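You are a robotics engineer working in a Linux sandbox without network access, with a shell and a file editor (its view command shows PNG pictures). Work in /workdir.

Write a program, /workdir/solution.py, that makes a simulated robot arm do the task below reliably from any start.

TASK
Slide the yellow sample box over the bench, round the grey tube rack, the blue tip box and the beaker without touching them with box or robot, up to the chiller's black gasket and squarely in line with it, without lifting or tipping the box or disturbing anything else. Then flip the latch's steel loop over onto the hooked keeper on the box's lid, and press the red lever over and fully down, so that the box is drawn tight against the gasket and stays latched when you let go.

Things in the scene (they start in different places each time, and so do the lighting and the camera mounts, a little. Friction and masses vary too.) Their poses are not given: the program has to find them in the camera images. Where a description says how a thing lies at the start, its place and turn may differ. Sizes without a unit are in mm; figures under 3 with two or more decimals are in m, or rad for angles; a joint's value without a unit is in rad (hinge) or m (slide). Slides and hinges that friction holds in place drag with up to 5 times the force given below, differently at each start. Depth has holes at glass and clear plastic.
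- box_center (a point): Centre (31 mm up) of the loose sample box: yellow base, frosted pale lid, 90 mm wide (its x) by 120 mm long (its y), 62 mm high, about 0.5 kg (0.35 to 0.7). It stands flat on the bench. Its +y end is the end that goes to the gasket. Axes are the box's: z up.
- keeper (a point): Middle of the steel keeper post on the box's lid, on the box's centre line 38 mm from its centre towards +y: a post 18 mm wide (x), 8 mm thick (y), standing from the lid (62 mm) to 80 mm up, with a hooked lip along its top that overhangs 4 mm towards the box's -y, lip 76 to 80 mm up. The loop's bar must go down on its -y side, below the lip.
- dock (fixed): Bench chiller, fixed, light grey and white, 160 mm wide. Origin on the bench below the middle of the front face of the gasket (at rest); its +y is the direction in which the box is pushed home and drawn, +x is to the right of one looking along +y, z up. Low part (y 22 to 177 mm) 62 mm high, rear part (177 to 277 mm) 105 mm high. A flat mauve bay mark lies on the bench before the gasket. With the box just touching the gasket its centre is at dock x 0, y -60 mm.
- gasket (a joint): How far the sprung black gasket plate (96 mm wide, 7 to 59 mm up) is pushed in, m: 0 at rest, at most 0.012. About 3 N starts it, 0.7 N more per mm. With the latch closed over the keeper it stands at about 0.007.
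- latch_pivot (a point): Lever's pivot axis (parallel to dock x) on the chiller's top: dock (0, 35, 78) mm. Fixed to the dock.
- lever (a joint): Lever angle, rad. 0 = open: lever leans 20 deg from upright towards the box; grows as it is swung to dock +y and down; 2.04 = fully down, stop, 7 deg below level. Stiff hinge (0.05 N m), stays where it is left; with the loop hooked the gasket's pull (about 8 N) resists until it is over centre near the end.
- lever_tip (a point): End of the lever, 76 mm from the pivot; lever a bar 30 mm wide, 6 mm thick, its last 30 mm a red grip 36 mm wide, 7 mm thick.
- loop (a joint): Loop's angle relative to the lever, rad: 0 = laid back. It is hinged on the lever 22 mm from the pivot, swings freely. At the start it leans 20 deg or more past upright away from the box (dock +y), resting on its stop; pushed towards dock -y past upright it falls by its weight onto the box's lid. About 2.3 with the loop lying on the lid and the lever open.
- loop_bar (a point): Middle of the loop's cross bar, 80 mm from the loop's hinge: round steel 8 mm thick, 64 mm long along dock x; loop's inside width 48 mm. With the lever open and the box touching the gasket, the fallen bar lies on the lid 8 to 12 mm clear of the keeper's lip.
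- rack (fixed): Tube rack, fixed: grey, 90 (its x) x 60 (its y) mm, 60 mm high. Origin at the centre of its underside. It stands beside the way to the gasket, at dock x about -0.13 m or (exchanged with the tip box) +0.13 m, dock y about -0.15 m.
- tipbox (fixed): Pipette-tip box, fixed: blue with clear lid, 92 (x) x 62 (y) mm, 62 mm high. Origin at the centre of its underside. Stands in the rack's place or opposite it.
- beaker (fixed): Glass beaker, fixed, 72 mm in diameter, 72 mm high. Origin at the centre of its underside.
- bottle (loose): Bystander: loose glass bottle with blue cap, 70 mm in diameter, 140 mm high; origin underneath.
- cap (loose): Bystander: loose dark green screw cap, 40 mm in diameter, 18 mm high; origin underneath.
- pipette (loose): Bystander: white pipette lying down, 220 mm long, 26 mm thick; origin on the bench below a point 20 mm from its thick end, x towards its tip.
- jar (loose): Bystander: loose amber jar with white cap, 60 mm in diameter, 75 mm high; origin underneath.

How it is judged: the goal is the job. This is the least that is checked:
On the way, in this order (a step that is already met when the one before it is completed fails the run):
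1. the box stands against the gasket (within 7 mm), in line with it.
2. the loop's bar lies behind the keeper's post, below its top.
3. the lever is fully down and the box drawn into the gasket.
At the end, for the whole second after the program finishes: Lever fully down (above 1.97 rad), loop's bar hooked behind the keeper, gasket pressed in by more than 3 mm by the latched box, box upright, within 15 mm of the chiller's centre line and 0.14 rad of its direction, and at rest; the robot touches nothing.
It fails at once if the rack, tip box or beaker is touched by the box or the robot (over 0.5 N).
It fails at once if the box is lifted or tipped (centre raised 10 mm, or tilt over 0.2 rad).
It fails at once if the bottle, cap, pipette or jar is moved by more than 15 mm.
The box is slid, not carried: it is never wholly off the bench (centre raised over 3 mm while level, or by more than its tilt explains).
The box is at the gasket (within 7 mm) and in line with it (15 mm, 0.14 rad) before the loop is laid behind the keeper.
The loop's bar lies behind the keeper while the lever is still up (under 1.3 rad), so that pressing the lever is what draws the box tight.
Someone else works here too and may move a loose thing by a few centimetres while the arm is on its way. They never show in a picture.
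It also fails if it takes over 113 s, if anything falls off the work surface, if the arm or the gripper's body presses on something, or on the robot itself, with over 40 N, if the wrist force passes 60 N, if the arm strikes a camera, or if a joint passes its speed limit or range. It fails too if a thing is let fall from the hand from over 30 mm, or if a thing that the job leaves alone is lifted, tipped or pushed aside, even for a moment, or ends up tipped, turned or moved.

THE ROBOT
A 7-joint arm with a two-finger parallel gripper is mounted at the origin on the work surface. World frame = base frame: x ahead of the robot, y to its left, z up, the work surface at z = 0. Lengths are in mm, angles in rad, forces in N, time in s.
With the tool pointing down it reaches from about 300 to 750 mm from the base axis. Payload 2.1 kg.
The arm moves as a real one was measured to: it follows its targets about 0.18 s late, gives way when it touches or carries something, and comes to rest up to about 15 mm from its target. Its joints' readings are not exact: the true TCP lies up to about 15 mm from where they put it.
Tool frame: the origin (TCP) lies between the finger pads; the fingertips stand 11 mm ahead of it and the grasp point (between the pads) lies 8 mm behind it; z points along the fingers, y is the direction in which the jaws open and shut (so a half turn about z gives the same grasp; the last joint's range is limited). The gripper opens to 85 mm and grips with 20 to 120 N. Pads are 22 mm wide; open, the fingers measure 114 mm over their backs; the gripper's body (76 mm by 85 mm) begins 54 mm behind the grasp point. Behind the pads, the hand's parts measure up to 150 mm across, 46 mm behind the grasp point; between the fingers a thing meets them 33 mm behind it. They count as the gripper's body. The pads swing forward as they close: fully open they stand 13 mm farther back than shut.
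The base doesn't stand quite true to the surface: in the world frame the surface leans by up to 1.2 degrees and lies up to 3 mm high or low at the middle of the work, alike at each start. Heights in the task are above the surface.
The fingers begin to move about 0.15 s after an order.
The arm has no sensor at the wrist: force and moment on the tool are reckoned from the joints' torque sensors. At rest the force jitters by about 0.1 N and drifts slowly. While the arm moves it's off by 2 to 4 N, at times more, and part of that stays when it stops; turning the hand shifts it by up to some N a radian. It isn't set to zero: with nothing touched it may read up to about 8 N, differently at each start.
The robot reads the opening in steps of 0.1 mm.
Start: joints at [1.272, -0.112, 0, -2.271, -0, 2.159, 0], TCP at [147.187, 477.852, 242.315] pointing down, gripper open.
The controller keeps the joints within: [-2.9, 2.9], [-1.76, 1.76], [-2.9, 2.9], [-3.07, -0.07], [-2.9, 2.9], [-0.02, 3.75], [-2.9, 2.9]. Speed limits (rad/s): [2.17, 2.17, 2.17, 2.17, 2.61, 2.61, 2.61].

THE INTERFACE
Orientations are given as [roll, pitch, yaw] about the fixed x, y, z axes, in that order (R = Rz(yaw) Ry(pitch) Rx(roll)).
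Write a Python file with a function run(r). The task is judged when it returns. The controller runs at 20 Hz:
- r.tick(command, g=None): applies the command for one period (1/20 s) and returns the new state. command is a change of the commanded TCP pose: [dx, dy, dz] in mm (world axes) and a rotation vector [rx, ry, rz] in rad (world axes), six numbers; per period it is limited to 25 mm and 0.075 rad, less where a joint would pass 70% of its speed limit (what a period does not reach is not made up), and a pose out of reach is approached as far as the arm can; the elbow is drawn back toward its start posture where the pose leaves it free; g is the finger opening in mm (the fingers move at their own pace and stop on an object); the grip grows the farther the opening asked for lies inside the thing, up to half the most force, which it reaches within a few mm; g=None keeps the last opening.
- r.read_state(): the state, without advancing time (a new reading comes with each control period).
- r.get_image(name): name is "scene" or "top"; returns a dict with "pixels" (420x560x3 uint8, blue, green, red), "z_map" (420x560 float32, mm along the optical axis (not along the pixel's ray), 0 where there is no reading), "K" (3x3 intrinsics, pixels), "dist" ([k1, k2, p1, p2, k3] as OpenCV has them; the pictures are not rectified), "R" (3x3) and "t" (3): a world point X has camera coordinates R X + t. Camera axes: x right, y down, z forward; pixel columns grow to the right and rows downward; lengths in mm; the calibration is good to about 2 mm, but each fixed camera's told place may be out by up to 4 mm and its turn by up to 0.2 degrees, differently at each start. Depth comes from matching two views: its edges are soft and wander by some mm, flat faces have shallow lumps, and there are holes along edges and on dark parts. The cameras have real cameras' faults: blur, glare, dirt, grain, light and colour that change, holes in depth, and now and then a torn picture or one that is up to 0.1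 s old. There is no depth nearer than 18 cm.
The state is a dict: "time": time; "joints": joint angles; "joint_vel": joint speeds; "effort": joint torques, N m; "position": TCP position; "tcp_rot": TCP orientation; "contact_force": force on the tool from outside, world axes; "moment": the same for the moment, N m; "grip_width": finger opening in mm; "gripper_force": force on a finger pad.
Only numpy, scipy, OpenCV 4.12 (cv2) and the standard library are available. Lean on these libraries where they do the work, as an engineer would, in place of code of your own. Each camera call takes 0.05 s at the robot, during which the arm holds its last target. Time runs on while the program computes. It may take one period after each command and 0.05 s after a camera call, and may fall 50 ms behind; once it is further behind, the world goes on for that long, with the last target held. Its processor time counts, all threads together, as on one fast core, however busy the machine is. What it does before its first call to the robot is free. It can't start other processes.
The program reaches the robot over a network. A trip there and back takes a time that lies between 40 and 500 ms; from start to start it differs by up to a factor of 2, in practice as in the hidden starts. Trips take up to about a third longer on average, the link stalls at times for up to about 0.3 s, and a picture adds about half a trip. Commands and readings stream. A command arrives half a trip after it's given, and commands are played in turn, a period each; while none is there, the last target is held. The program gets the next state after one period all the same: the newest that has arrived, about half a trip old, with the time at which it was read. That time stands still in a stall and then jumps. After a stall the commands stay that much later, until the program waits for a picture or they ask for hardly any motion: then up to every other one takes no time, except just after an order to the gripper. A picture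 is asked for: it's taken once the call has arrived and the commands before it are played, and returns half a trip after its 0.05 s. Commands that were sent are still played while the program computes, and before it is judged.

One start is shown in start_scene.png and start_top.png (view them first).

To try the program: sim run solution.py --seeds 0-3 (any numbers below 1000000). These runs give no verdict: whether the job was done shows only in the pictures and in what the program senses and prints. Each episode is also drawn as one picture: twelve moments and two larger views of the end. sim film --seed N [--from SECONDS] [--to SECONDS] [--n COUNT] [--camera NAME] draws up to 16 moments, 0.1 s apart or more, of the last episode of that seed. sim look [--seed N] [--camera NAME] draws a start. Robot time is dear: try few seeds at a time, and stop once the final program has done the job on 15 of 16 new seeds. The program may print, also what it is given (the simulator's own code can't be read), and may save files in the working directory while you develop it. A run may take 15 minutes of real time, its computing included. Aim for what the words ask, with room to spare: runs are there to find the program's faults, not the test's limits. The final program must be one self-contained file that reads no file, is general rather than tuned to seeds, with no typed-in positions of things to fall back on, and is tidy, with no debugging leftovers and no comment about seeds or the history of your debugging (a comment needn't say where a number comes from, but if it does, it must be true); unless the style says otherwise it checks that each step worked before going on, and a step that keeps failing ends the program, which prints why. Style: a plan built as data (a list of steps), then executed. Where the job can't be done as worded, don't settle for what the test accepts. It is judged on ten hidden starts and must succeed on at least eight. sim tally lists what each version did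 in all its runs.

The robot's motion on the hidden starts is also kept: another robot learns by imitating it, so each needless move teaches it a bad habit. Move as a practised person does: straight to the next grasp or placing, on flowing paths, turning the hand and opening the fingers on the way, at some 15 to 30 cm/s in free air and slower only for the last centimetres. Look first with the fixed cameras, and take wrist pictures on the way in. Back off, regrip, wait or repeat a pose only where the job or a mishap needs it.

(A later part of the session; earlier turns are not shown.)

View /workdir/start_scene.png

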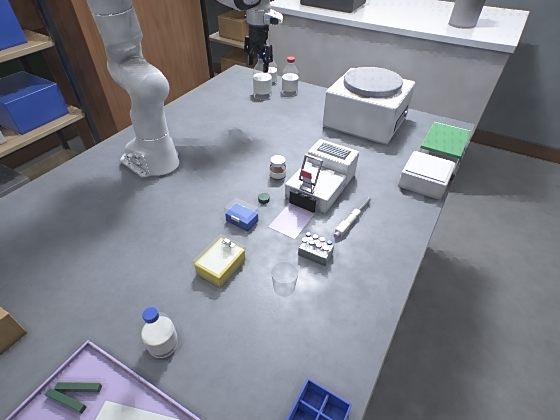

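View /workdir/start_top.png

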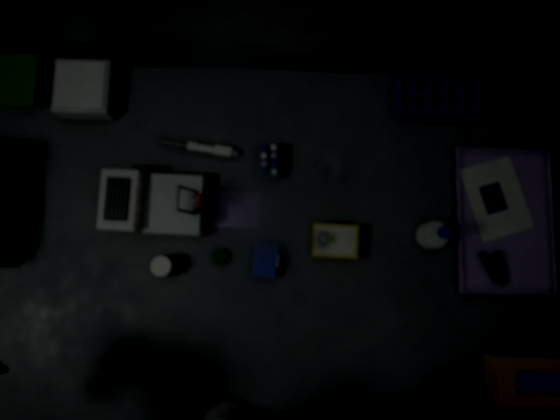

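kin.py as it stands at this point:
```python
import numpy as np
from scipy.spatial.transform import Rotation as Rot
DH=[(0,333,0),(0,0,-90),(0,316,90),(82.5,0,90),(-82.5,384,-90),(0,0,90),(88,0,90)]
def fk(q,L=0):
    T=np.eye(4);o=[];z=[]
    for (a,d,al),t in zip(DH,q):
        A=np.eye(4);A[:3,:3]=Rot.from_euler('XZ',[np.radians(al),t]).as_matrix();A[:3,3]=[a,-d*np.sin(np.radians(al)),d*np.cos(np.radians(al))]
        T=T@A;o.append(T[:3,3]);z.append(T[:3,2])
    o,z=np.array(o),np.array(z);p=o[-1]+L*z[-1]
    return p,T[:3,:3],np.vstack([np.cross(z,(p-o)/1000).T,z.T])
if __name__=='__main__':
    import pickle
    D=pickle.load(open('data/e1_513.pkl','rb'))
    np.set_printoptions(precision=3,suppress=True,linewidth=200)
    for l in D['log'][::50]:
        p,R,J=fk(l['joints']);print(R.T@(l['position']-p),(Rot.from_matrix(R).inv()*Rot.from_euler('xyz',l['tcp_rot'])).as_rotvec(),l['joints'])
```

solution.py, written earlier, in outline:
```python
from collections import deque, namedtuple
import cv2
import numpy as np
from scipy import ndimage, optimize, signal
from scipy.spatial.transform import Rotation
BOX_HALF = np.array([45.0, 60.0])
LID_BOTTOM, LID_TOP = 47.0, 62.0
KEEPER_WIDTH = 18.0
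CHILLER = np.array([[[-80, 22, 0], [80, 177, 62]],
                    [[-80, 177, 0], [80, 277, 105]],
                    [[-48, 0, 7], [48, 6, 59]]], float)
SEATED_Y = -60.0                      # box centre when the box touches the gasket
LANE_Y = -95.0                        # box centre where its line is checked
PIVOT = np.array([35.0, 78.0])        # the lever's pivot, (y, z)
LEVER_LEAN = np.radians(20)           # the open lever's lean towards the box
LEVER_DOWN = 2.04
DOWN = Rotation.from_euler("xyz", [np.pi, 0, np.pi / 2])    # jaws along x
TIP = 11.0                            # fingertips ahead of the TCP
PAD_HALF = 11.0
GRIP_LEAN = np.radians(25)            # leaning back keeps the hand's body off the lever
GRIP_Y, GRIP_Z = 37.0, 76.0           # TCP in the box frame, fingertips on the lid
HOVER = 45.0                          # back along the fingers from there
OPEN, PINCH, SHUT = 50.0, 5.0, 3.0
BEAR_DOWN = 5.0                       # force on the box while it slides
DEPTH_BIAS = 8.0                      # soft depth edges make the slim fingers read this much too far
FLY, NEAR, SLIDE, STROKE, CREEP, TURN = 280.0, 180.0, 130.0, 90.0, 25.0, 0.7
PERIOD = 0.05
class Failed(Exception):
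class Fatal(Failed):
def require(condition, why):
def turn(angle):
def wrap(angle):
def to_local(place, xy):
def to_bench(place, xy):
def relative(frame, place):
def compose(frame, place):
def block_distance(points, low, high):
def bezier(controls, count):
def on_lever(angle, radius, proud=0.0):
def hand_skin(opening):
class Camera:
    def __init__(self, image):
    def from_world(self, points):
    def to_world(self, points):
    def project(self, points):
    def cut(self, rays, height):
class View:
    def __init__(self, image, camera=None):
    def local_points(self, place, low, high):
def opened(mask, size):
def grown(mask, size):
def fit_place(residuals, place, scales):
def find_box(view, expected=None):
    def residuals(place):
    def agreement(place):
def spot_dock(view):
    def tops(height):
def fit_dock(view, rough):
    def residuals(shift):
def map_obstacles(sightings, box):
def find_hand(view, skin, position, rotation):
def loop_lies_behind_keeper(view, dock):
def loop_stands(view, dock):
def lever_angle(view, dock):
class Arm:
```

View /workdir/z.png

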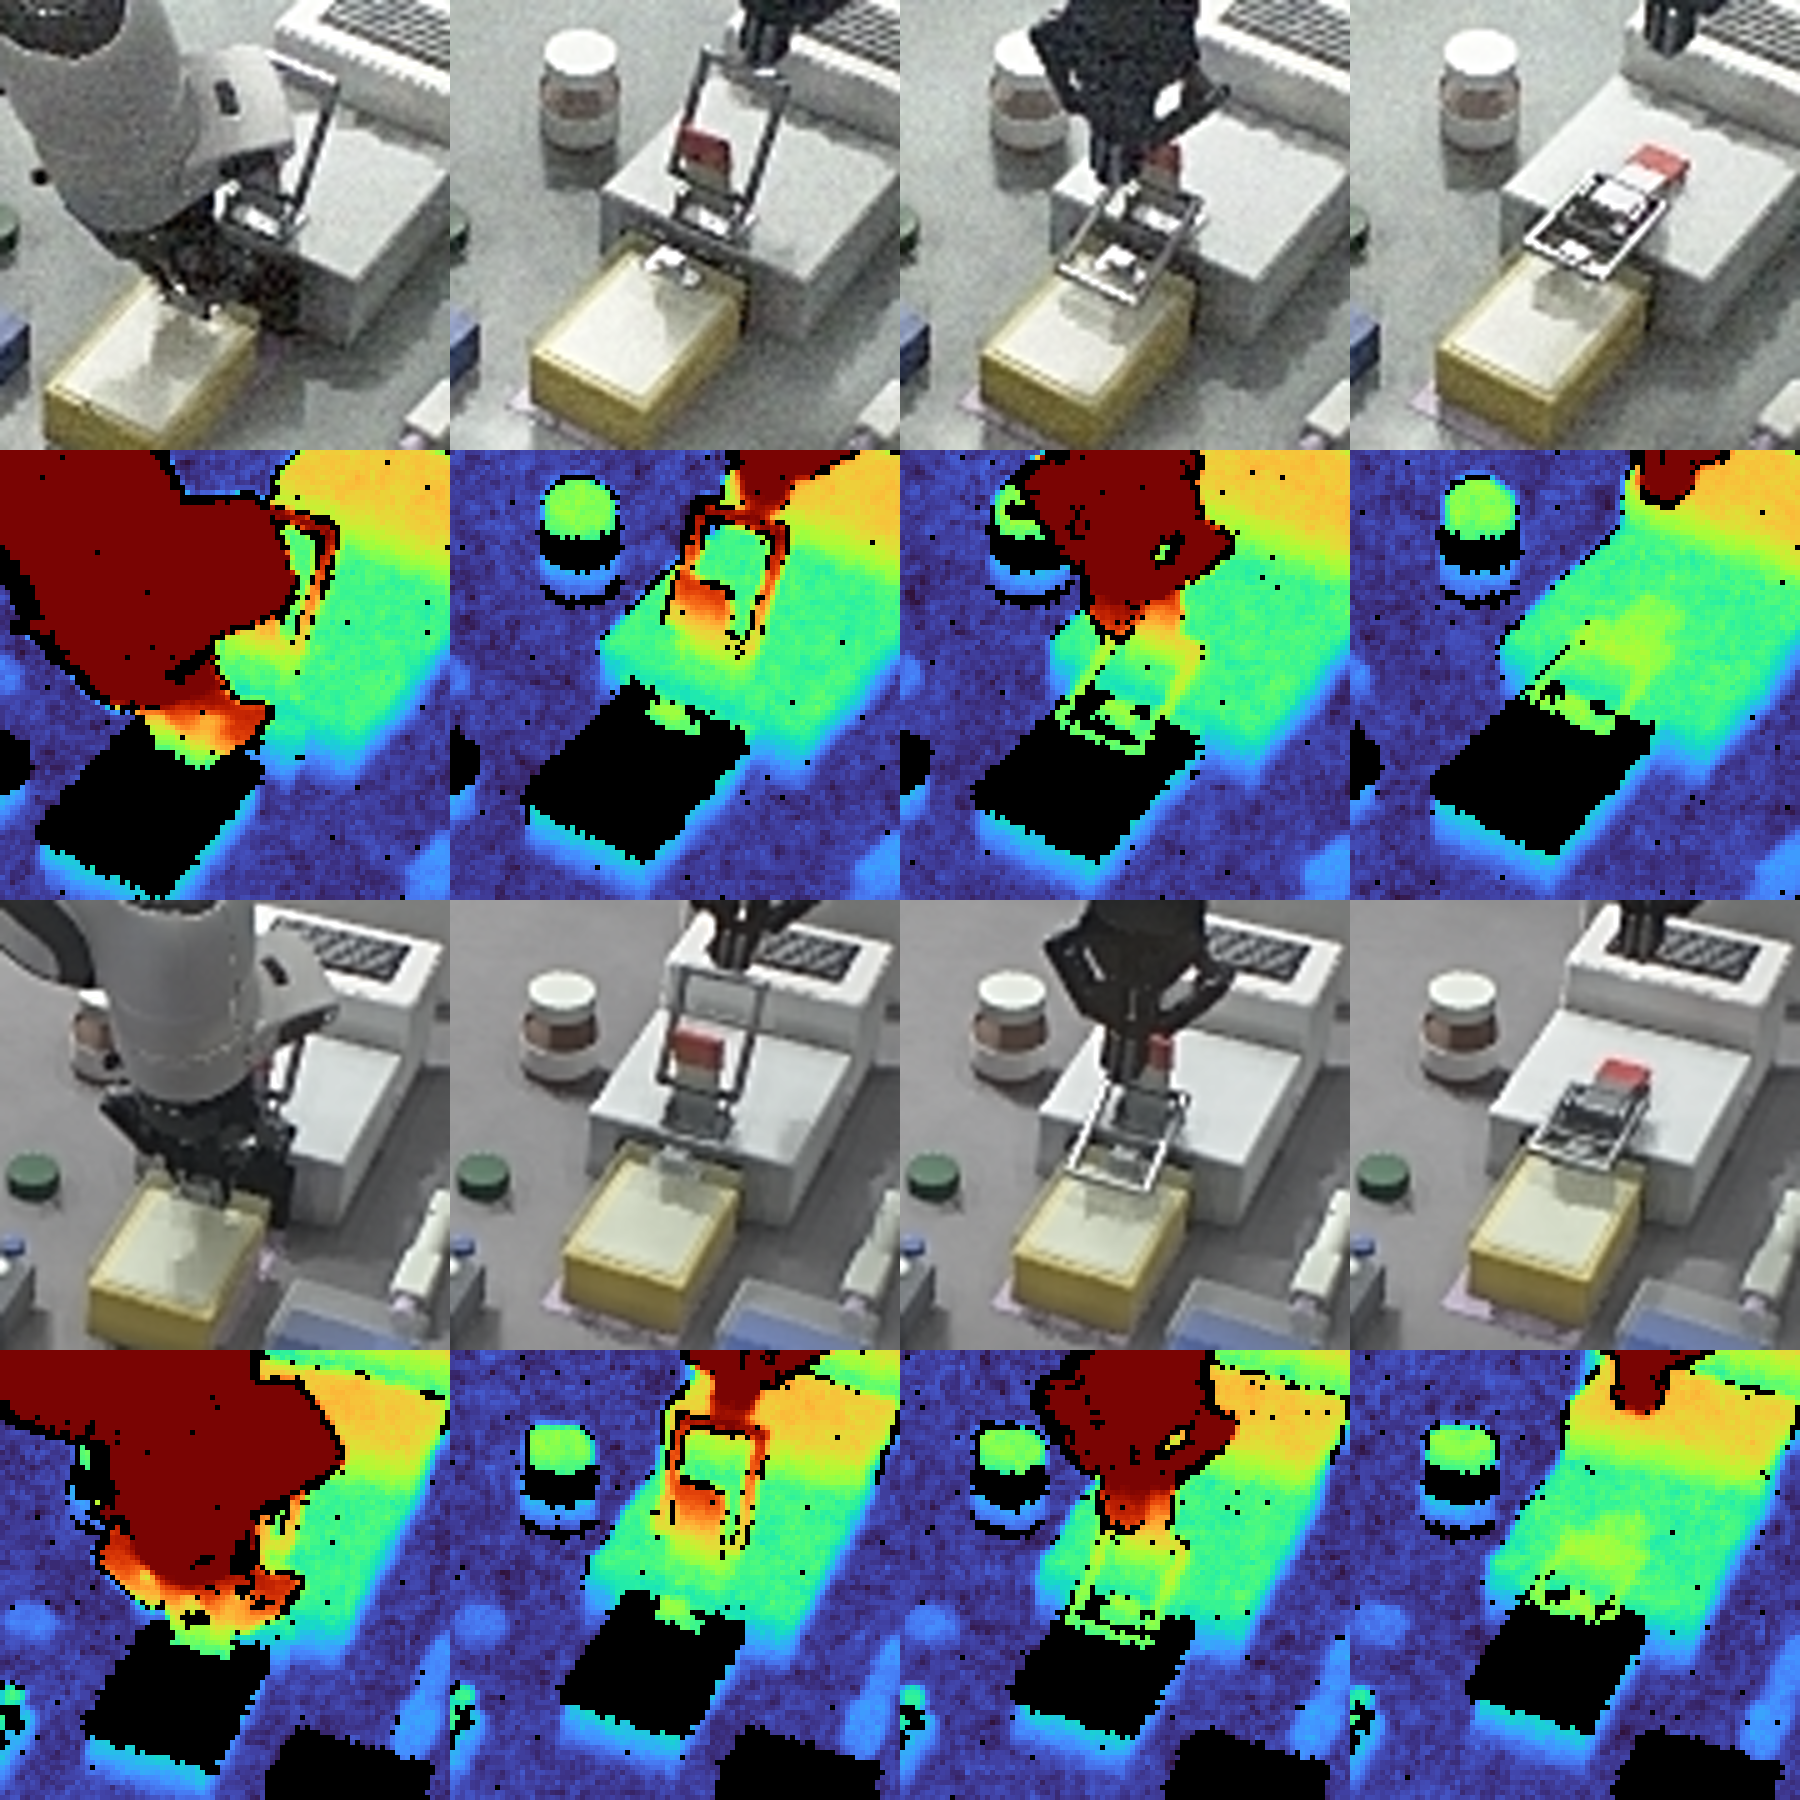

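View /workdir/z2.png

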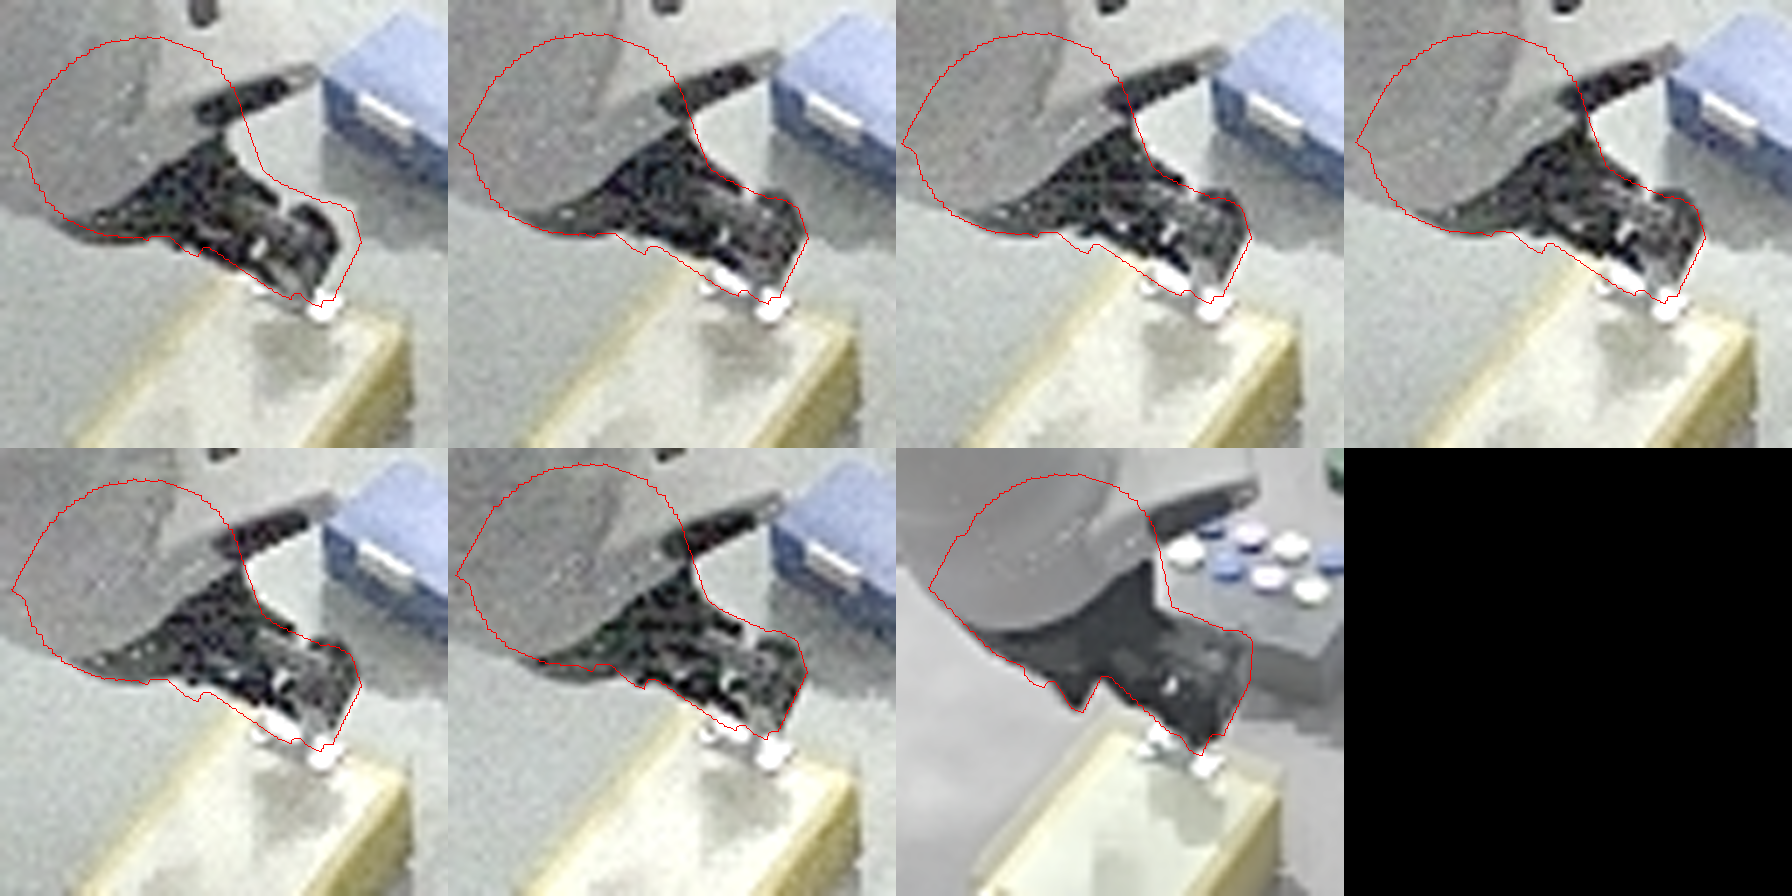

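```bash
cd /workdir; cat > ident2.py <<'E'
import pickle,numpy as np,sys
from kin import *
from scipy import optimize,signal
from solution import DOWN
np.set_printoptions(precision=2,suppress=True,linewidth=200)
Kq=np.diag([40,30,50,25,35,25,10.]);Kx=np.diag([400,400,400,15,15,15.])
S=[]
for f in sys.argv[1:]:
    L=pickle.load(open(f,'rb'))['log'];n=len(L)
    goal=np.array([l['goal'] for l in L]);trim=np.array([l['trim'] for l in L]);trim=np.r_[trim[:1]*0,trim[:-1]]
    v=np.diff(goal,axis=0,prepend=goal[:1])/.05;cmd=goal+.1*v+trim
    rd=np.array([np.r_[l['position'],(Rot.from_euler('xyz',l['tcp_rot'])*DOWN.inv()).as_rotvec()] for l in L]);t=np.array([l['time'] for l in L])
    seg=np.r_[0,np.cumsum(np.diff(t)>.33)];idx=np.arange(n);base=np.array([np.median((t-idx*.05)[seg==s]) for s in seg])
    J=np.array([fk(l['joints'],269.4)[2] for l in L]);Jf=np.array([fk(l['joints'],107)[2] for l in L])
    tag=np.array([l['tag'] for l in L]);ok=np.isin(tag,['go_behind_loop','flip_loop','press_lever','slide','grasp','seat'])&(idx>np.array([idx[seg==s][0] for s in seg])+8)
    F=np.array([l['contact_force']-l['f0'] for l in L]);F[np.isin(tag,['go_behind_loop','flip_loop'])]=0
    ok&=np.linalg.norm(F,axis=1)<8;ok[np.where(tag=='go_behind_loop')[0][:18]]=False
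    S.append((cmd,v,rd,t-base,J,Jf,ok,F,tag,np.array([l['joint_vel'] for l in L])))
def res(p,show=False,meas=False):
    out=[]
    for i,(cmd,v,rd,t,J,Jf,ok,F,tag,qv) in enumerate(S):
        idx=np.arange(len(t));k=(t-p[10+i])/.05;I=lambda a:np.array([np.interp(k,idx,c) for c in a.T]).T
        a=.05/(.05+p[9]);fl=lambda x:signal.lfilter([a],[1,a-1],x-x[0],axis=0)+x[0]
        e=(I(fl(cmd))-rd)*[1,1,1,1000,1000,1000]
        qd=(np.linalg.pinv(J)@(I(fl(v))*[.001,.001,.001,1,1,1])[...,None])[...,0]
        if meas: qd=qv
        K=Kq+Jf.transpose(0,2,1)@Kx@Jf
        tau=p[:7]*np.tanh(qd/p[8])-(J[:,:3].transpose(0,2,1)@(F+[0,0,-p[7]])[...,None])[...,0]
        pe=(J@np.linalg.solve(K,tau[...,None]))[...,0]*1000
        if show:
            print('raw',np.sqrt((e[ok]**2).mean(0)),'left',np.sqrt(((e-pe)[ok]**2).mean(0)))
            if i==1 and show>1:
                for j in idx[ok][::5]:print(tag[j][:6],e[j,:3].round(1),pe[j,:3].round(1),qd[j]*100,qv[j]*100)
        out.append(((e-pe)*[1,1,1,.2,.2,.2])[ok].ravel())
    return np.concatenate(out)
for m in(True,False):
    s=optimize.least_squares(res,[*[.5]*7,0,.01,.15,*[.25]*len(S)],loss='soft_l1',x_scale=[*[.5]*7,1,.01,.1,*[.1]*len(S)],kwargs=dict(meas=m));print(s.x,s.x[8]);res(s.x,2-m,m)
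E
python3 ident2.py data/run_115757.pkl data/run_94482.pkl
```

```text
[0.3  1.51 0.25 0.79 0.65 0.65 0.47 2.1  0.01 0.03 0.33 0.39] 0.0054599252458641286
raw [ 5.91  5.11  5.18 15.15 11.31 17.55] left [2.69 2.94 2.76 9.3  8.27 4.97]
raw [ 5.71  4.42  6.43 17.71 10.78 13.26] left [2.27 2.85 2.34 9.84 6.73 3.98]
[ 0.89  1.9  -2.23  1.26  1.12  0.64  0.51  2.07  0.12  0.05  0.33  0.38] 0.11723640052151522
raw [ 5.89  4.68  4.88 14.49 11.25 17.34] left [ 3.28  3.11  3.35 13.43  9.03 11.59]
raw [ 5.65  4.2   6.31 17.38 10.74 13.23] left [ 3.06  2.73  3.59 13.2   7.37  8.81]
grasp [ 3.3 -3.8  7.2] [-0.3 -1.4  1.4] [-0.04  0.25  0.13 -0.01  0.23  0.14 -0.19] [-19.84  -3.86  22.53   0.07  -8.52   6.57   5.64]
grasp [ 0.7 -1.4  5. ] [ 0.6 -4.5 -3.1] [ 1.28  4.93  3.73 -3.29  5.96  6.81 -3.37] [-23.82  -0.09  31.42  -0.5   -3.08  13.38   5.94]
grasp [-2.2 -1.9  3.5] [ 1.4 -2.  -2.3] [ 1.37  6.35  4.37 -3.7   7.5   8.62 -4.23] [-19.91   0.01  27.71  -5.23  -2.32  15.25   5.56]
grasp [-2.1 -2.2  4.1] [ 4.5 -2.8 -1.1] [ 0.86  5.53  3.41 -2.77  6.45  7.34 -3.64] [-19.33   0.07  24.28  -5.98  -2.18  12.94   3.36]
grasp [-1.9 -2.   4.8] [ 2.2 -2.4 -0.3] [ 0.66  4.21  2.48 -1.87  4.72  5.5  -2.68] [-17.85   0.05  20.86  -4.36  -3.42   9.36   3.08]
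grasp [-3.1 -1.1  3. ] [ 0.7 -1.4 -3.2] [ 0.6   3.66  2.08 -1.54  3.96  4.78 -2.27] [-17.79  -3.11  17.81  -2.7   -4.22   4.72   3.2 ]
grasp [-5.   1.3 -2.1] [ 2.6  0.6 -8.9] [ 0.65  3.65  2.   -1.52  3.85  4.84 -2.24] [-15.99  -3.02  16.45  -3.36  -2.93   6.24   1.56]
grasp [-8.   0.4 -7.6] [-3.1 -2.3  3.7] [-0.18 -0.41 -0.23  0.53 -0.33 -0.79  0.23] [-12.42  -0.78  13.61  -2.75  -8.77   1.35   5.11]
slide [-8.   0.6 -7.5] [ -8.7   0.2 -10.2] [-0.01 -0.01 -0.01  0.02 -0.01 -0.02  0.01] [-11.51  -0.62  11.97  -0.06  -5.35   1.61   3.81]
slide [-6.4  2.3 -4.8] [-4.6  4.  -8.4] [ 1.24 -3.87  2.04 -2.76  4.48  4.13 -0.96] [-9.41 -0.67 11.83  0.07 -5.66  0.74  5.64]
slide [ 6.   0.5 -6.1] [ 6.8 -2.  -3.9] [12.52 10.87  9.17 16.63  1.18  1.07 18.15] [ 2.92  4.8  25.23  7.64 -1.85  6.92 22.89]
slide [ 8.4 -2.4 -5.7] [ 8.3 -1.3 -3.2] [13.09 12.54  8.77 19.16 -0.13  0.56 19.31] [ 5.14 11.17 16.69 17.13 -2.99  2.29 20.27]
slide [ 8.7 -0.6 -5.9] [ 5.8  0.3 -5.1] [13.53 12.46  8.   19.04 -1.13  0.83 19.67] [ 6.12 12.5  14.33 18.89 -3.25  2.82 19.41]
slide [ 7.6  0.5 -6.8] [ 6.9 -1.4 -5.5] [14.28 10.1   7.69 15.17 -0.96  2.74 19.68] [ 8.43 10.16 13.44 14.77 -2.17  5.9  19.56]
slide [ 5.4  1.2 -7.9] [ 2.7  3.2 -6.9] [15.06  4.5   7.89  5.87  0.79  7.08 18.86] [ 9.98  4.08 12.39  4.62 -0.29  9.58 18.79]
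slide [ 3.9  1.6 -8.7] [-0.7  3.2 -5.9] [15.26  0.46  8.14 -0.93  2.33 10.24 17.96] [11.17  1.21 11.84 -0.08 -0.05 10.87 18.75]
slide [ 1.7  1.7 -9.3] [-3.9  1.6 -5.8] [15.41 -0.9   8.08 -3.4   2.78 11.66 17.77] [12.8   1.28 10.65 -0.05 -0.06 11.28 19.27]
slide [ 0.3  1.7 -9.6] [-1.2  1.5 -4.1] [15.66 -0.36  7.8  -2.69  2.33 11.7  18.22] [13.72  1.35  9.75 -0.06 -0.09 11.34 19.4 ]
slide [ 0.1 -0.8 -9.9] [-4.1 -0.9 -7.7] [10.78  0.66  4.89 -0.44  0.9   7.53 12.77] [ 5.95  0.68  4.19  0.08 -0.03  4.59  7.62]
seat [  0.   -1.6 -10.1] [-0.9  2.9 -5.8] [ 1.88  0.28  0.61  0.41 -0.28  0.9   2.48] [0.01 0.25 0.98 0.09 0.01 1.24 3.01]
seat [-0.9  2.7 -9.4] [-4.   1.7 -5.3] [ 5.26  0.89  1.63  1.31 -0.88  2.46  6.94] [ 0.19  1.07  7.   -0.05 -0.07  4.45  6.98]
seat [-0.8  2.3 -8.9] [-1.4  4.5 -2.8] [ 5.23  1.01  1.56  1.44 -0.92  2.43  6.87] [4.49 0.59 3.   0.05 0.01 3.85 6.3 ]
seat [-0.8  1.7 -8.8] [-5.1  4.  -5.9] [ 3.63  0.61  1.32  0.57 -0.19  2.13  4.47] [ 2.84  0.42  1.96 -0.06 -0.03  2.5   3.88]
seat [-1.   2.5 -9.4] [-2.5  2.2 -2.9] [ 3.23  0.55  1.24  0.42 -0.04  2.03  3.89] [ 3.52  0.42  1.77  0.12 -0.15  2.62  4.23]
seat [-0.9  2.8 -9.7] [-3.  10.6 -7.1] [ 3.25  0.63  1.2   0.53 -0.1   1.99  3.93] [ 2.97 -0.33  0.22 -0.15 -6.15  3.13  6.04]
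go_beh [-0.6 -3.9 10.1] [-2.8  0.4 10.1] [ -1.64 -15.72  -5.22   4.65 -11.18 -23.85  10.79] [ -0.73 -20.01  -5.94   6.05 -20.67 -25.94  10.55]
go_beh [-2.5  1.1 11.5] [-2.3  2.1 10.6] [ 20.5  -26.7   -9.88  12.06 -47.78 -28.95  55.94] [ 28.05 -33.52  -8.84  14.18 -61.93 -30.51  72.98]
go_beh [ 0.3 -6.   5.7] [-1.3  0.3 10.3] [ 22.21 -17.09  -4.58  27.   -54.9  -40.48  60.73] [ 28.66 -22.9   -5.89  18.71 -51.73 -32.42  62.85]
go_beh [ 3.3 -1.4 -0.4] [6.  0.3 3.2] [ 30.92   8.58   3.83  31.25 -49.51 -24.39  64.79] [ 41.26   4.62  -0.02  13.96 -45.74  -7.35  67.77]
go_beh [10.  -2.4  1.3] [7.6 1.2 1.8] [ 35.53  25.04   4.26  44.1  -45.66 -29.65  63.26] [ 42.12  22.65  -1.03  38.25 -44.19 -25.93  63.16]
go_beh [10.9 -6.1  0.4] [7.3 2.4 2. ] [ 24.32  24.48   1.21  32.72 -27.01 -18.92  37.11] [19.55 20.11 -6.75 15.68 -9.03 -0.08 16.92]
go_beh [ 8.8 -1.1  0.5] [ 4.5  2.5 -0.6] [ 3.47 11.81 -0.24 -4.72 -3.74 15.68  5.21] [ 0.35 16.67 -7.63 -0.12 -0.05 13.1   0.  ]
flip_l [ 5.5 -0.9  4.4] [-1.2 -0.8  4.9] [-2.96 -3.23 -0.96 -4.65  0.7   1.48 -4.04] [-0.06  0.04 -6.12  0.    0.03  1.79 -0.04]
flip_l [-1.6 -6.5  5.7] [-4.4 -1.9  6.2] [ -9.63 -10.02  -3.32 -14.32   2.09   4.57 -13.35] [ -3.66  -5.78 -10.14  -7.48  -0.3    4.19 -10.38]
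flip_l [-4.3 -5.7  5.2] [-4.3 -1.6  6.1] [ -9.95  -9.48  -3.79 -13.45   2.06   4.34 -14.25] [ -7.87 -11.47  -6.43 -15.27   0.05   5.41 -14.84]
flip_l [-4.7 -3.9  4.9] [-4.  -1.2  5.8] [ -9.86  -8.4   -4.12 -12.17   1.94   4.19 -14.55] [ -8.57 -11.35  -5.44 -16.27  -0.03   5.56 -16.46]
flip_l [-4.8 -2.8  5.1] [-3.7 -0.8  5.7] [ -9.77  -7.39  -4.46 -10.65   1.83   3.68 -14.87] [ -9.4  -10.87  -5.34 -15.39   4.33   4.59 -19.13]
flip_l [-4.6 -2.   4.2] [-2.1 -0.2  4.5] [ -8.45  -4.02  -4.15  -9.29   1.46   5.55 -13.11] [ -7.48  -5.66  -3.47 -15.2    4.63  10.8  -14.5 ]
press_ [0.9 0.4 3. ] [1.5 0.9 3.1] [ 0.18  0.32  0.08  0.04 -0.04  0.29  0.29] [ 0.12 -0.09  0.04  0.06  0.83 -0.09  0.04]
press_ [3.5 6.2 3.6] [5.6 6.9 5.9] [ 6.52  3.51  3.07  6.21 -1.25 -2.73 10.21] [ 8.72 -0.08  3.19  1.84  1.72  0.12 -0.24]
press_ [5.6 8.4 0.6] [7.  8.4 1.3] [ 9.77  6.08  4.47 10.53 -2.08 -4.44 15.28] [10.    1.98  1.44  5.83  0.07  0.09  9.41]
press_ [ 5.9 10.4 -0.3] [ 7.6 12.   1.3] [ 9.91  7.89  4.21 11.42 -2.3  -3.5  15.24] [11.67 10.26  2.39 12.46  0.09 -2.33 15.21]
press_ [ 7.6  8.8 -1.1] [ 9.6 10.9 -1.2] [ 9.47 11.85  3.54 10.19 -2.33  1.71 14.1 ] [11.78 15.99  0.85 13.14 -0.39 -0.09 15.25]
press_ [ 9.1  8.8 -2.7] [ 8.2 12.2 -5.2] [ 8.05 14.81  2.56  7.64 -2.01  7.23 11.5 ] [ 8.99 19.   -0.08 13.5  -0.03  0.06 11.97]
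press_ [10.2  8.5 -4. ] [11.2  8.1 -2.5] [ 5.56 16.12  1.37  4.1  -1.45 12.06  7.52] [ 5.67 19.93  0.01  7.35 -0.01  8.98  7.5 ]
press_ [10.5  7.2 -0.9] [ 8.2  6.1 -3.2] [ 2.45 12.74  0.34  0.98 -0.78 11.79  3.09] [ 1.3  14.75  0.    4.75 -0.18  9.89  2.78]
press_ [ 9.4  5.1 -4.2] [10.2  8.7 -3.5] [ 0.15  4.16 -0.08 -0.67 -0.15  4.83  0.13] [ 0.65  0.1  -0.27  0.01 -0.28 -0.39  1.9 ]
```

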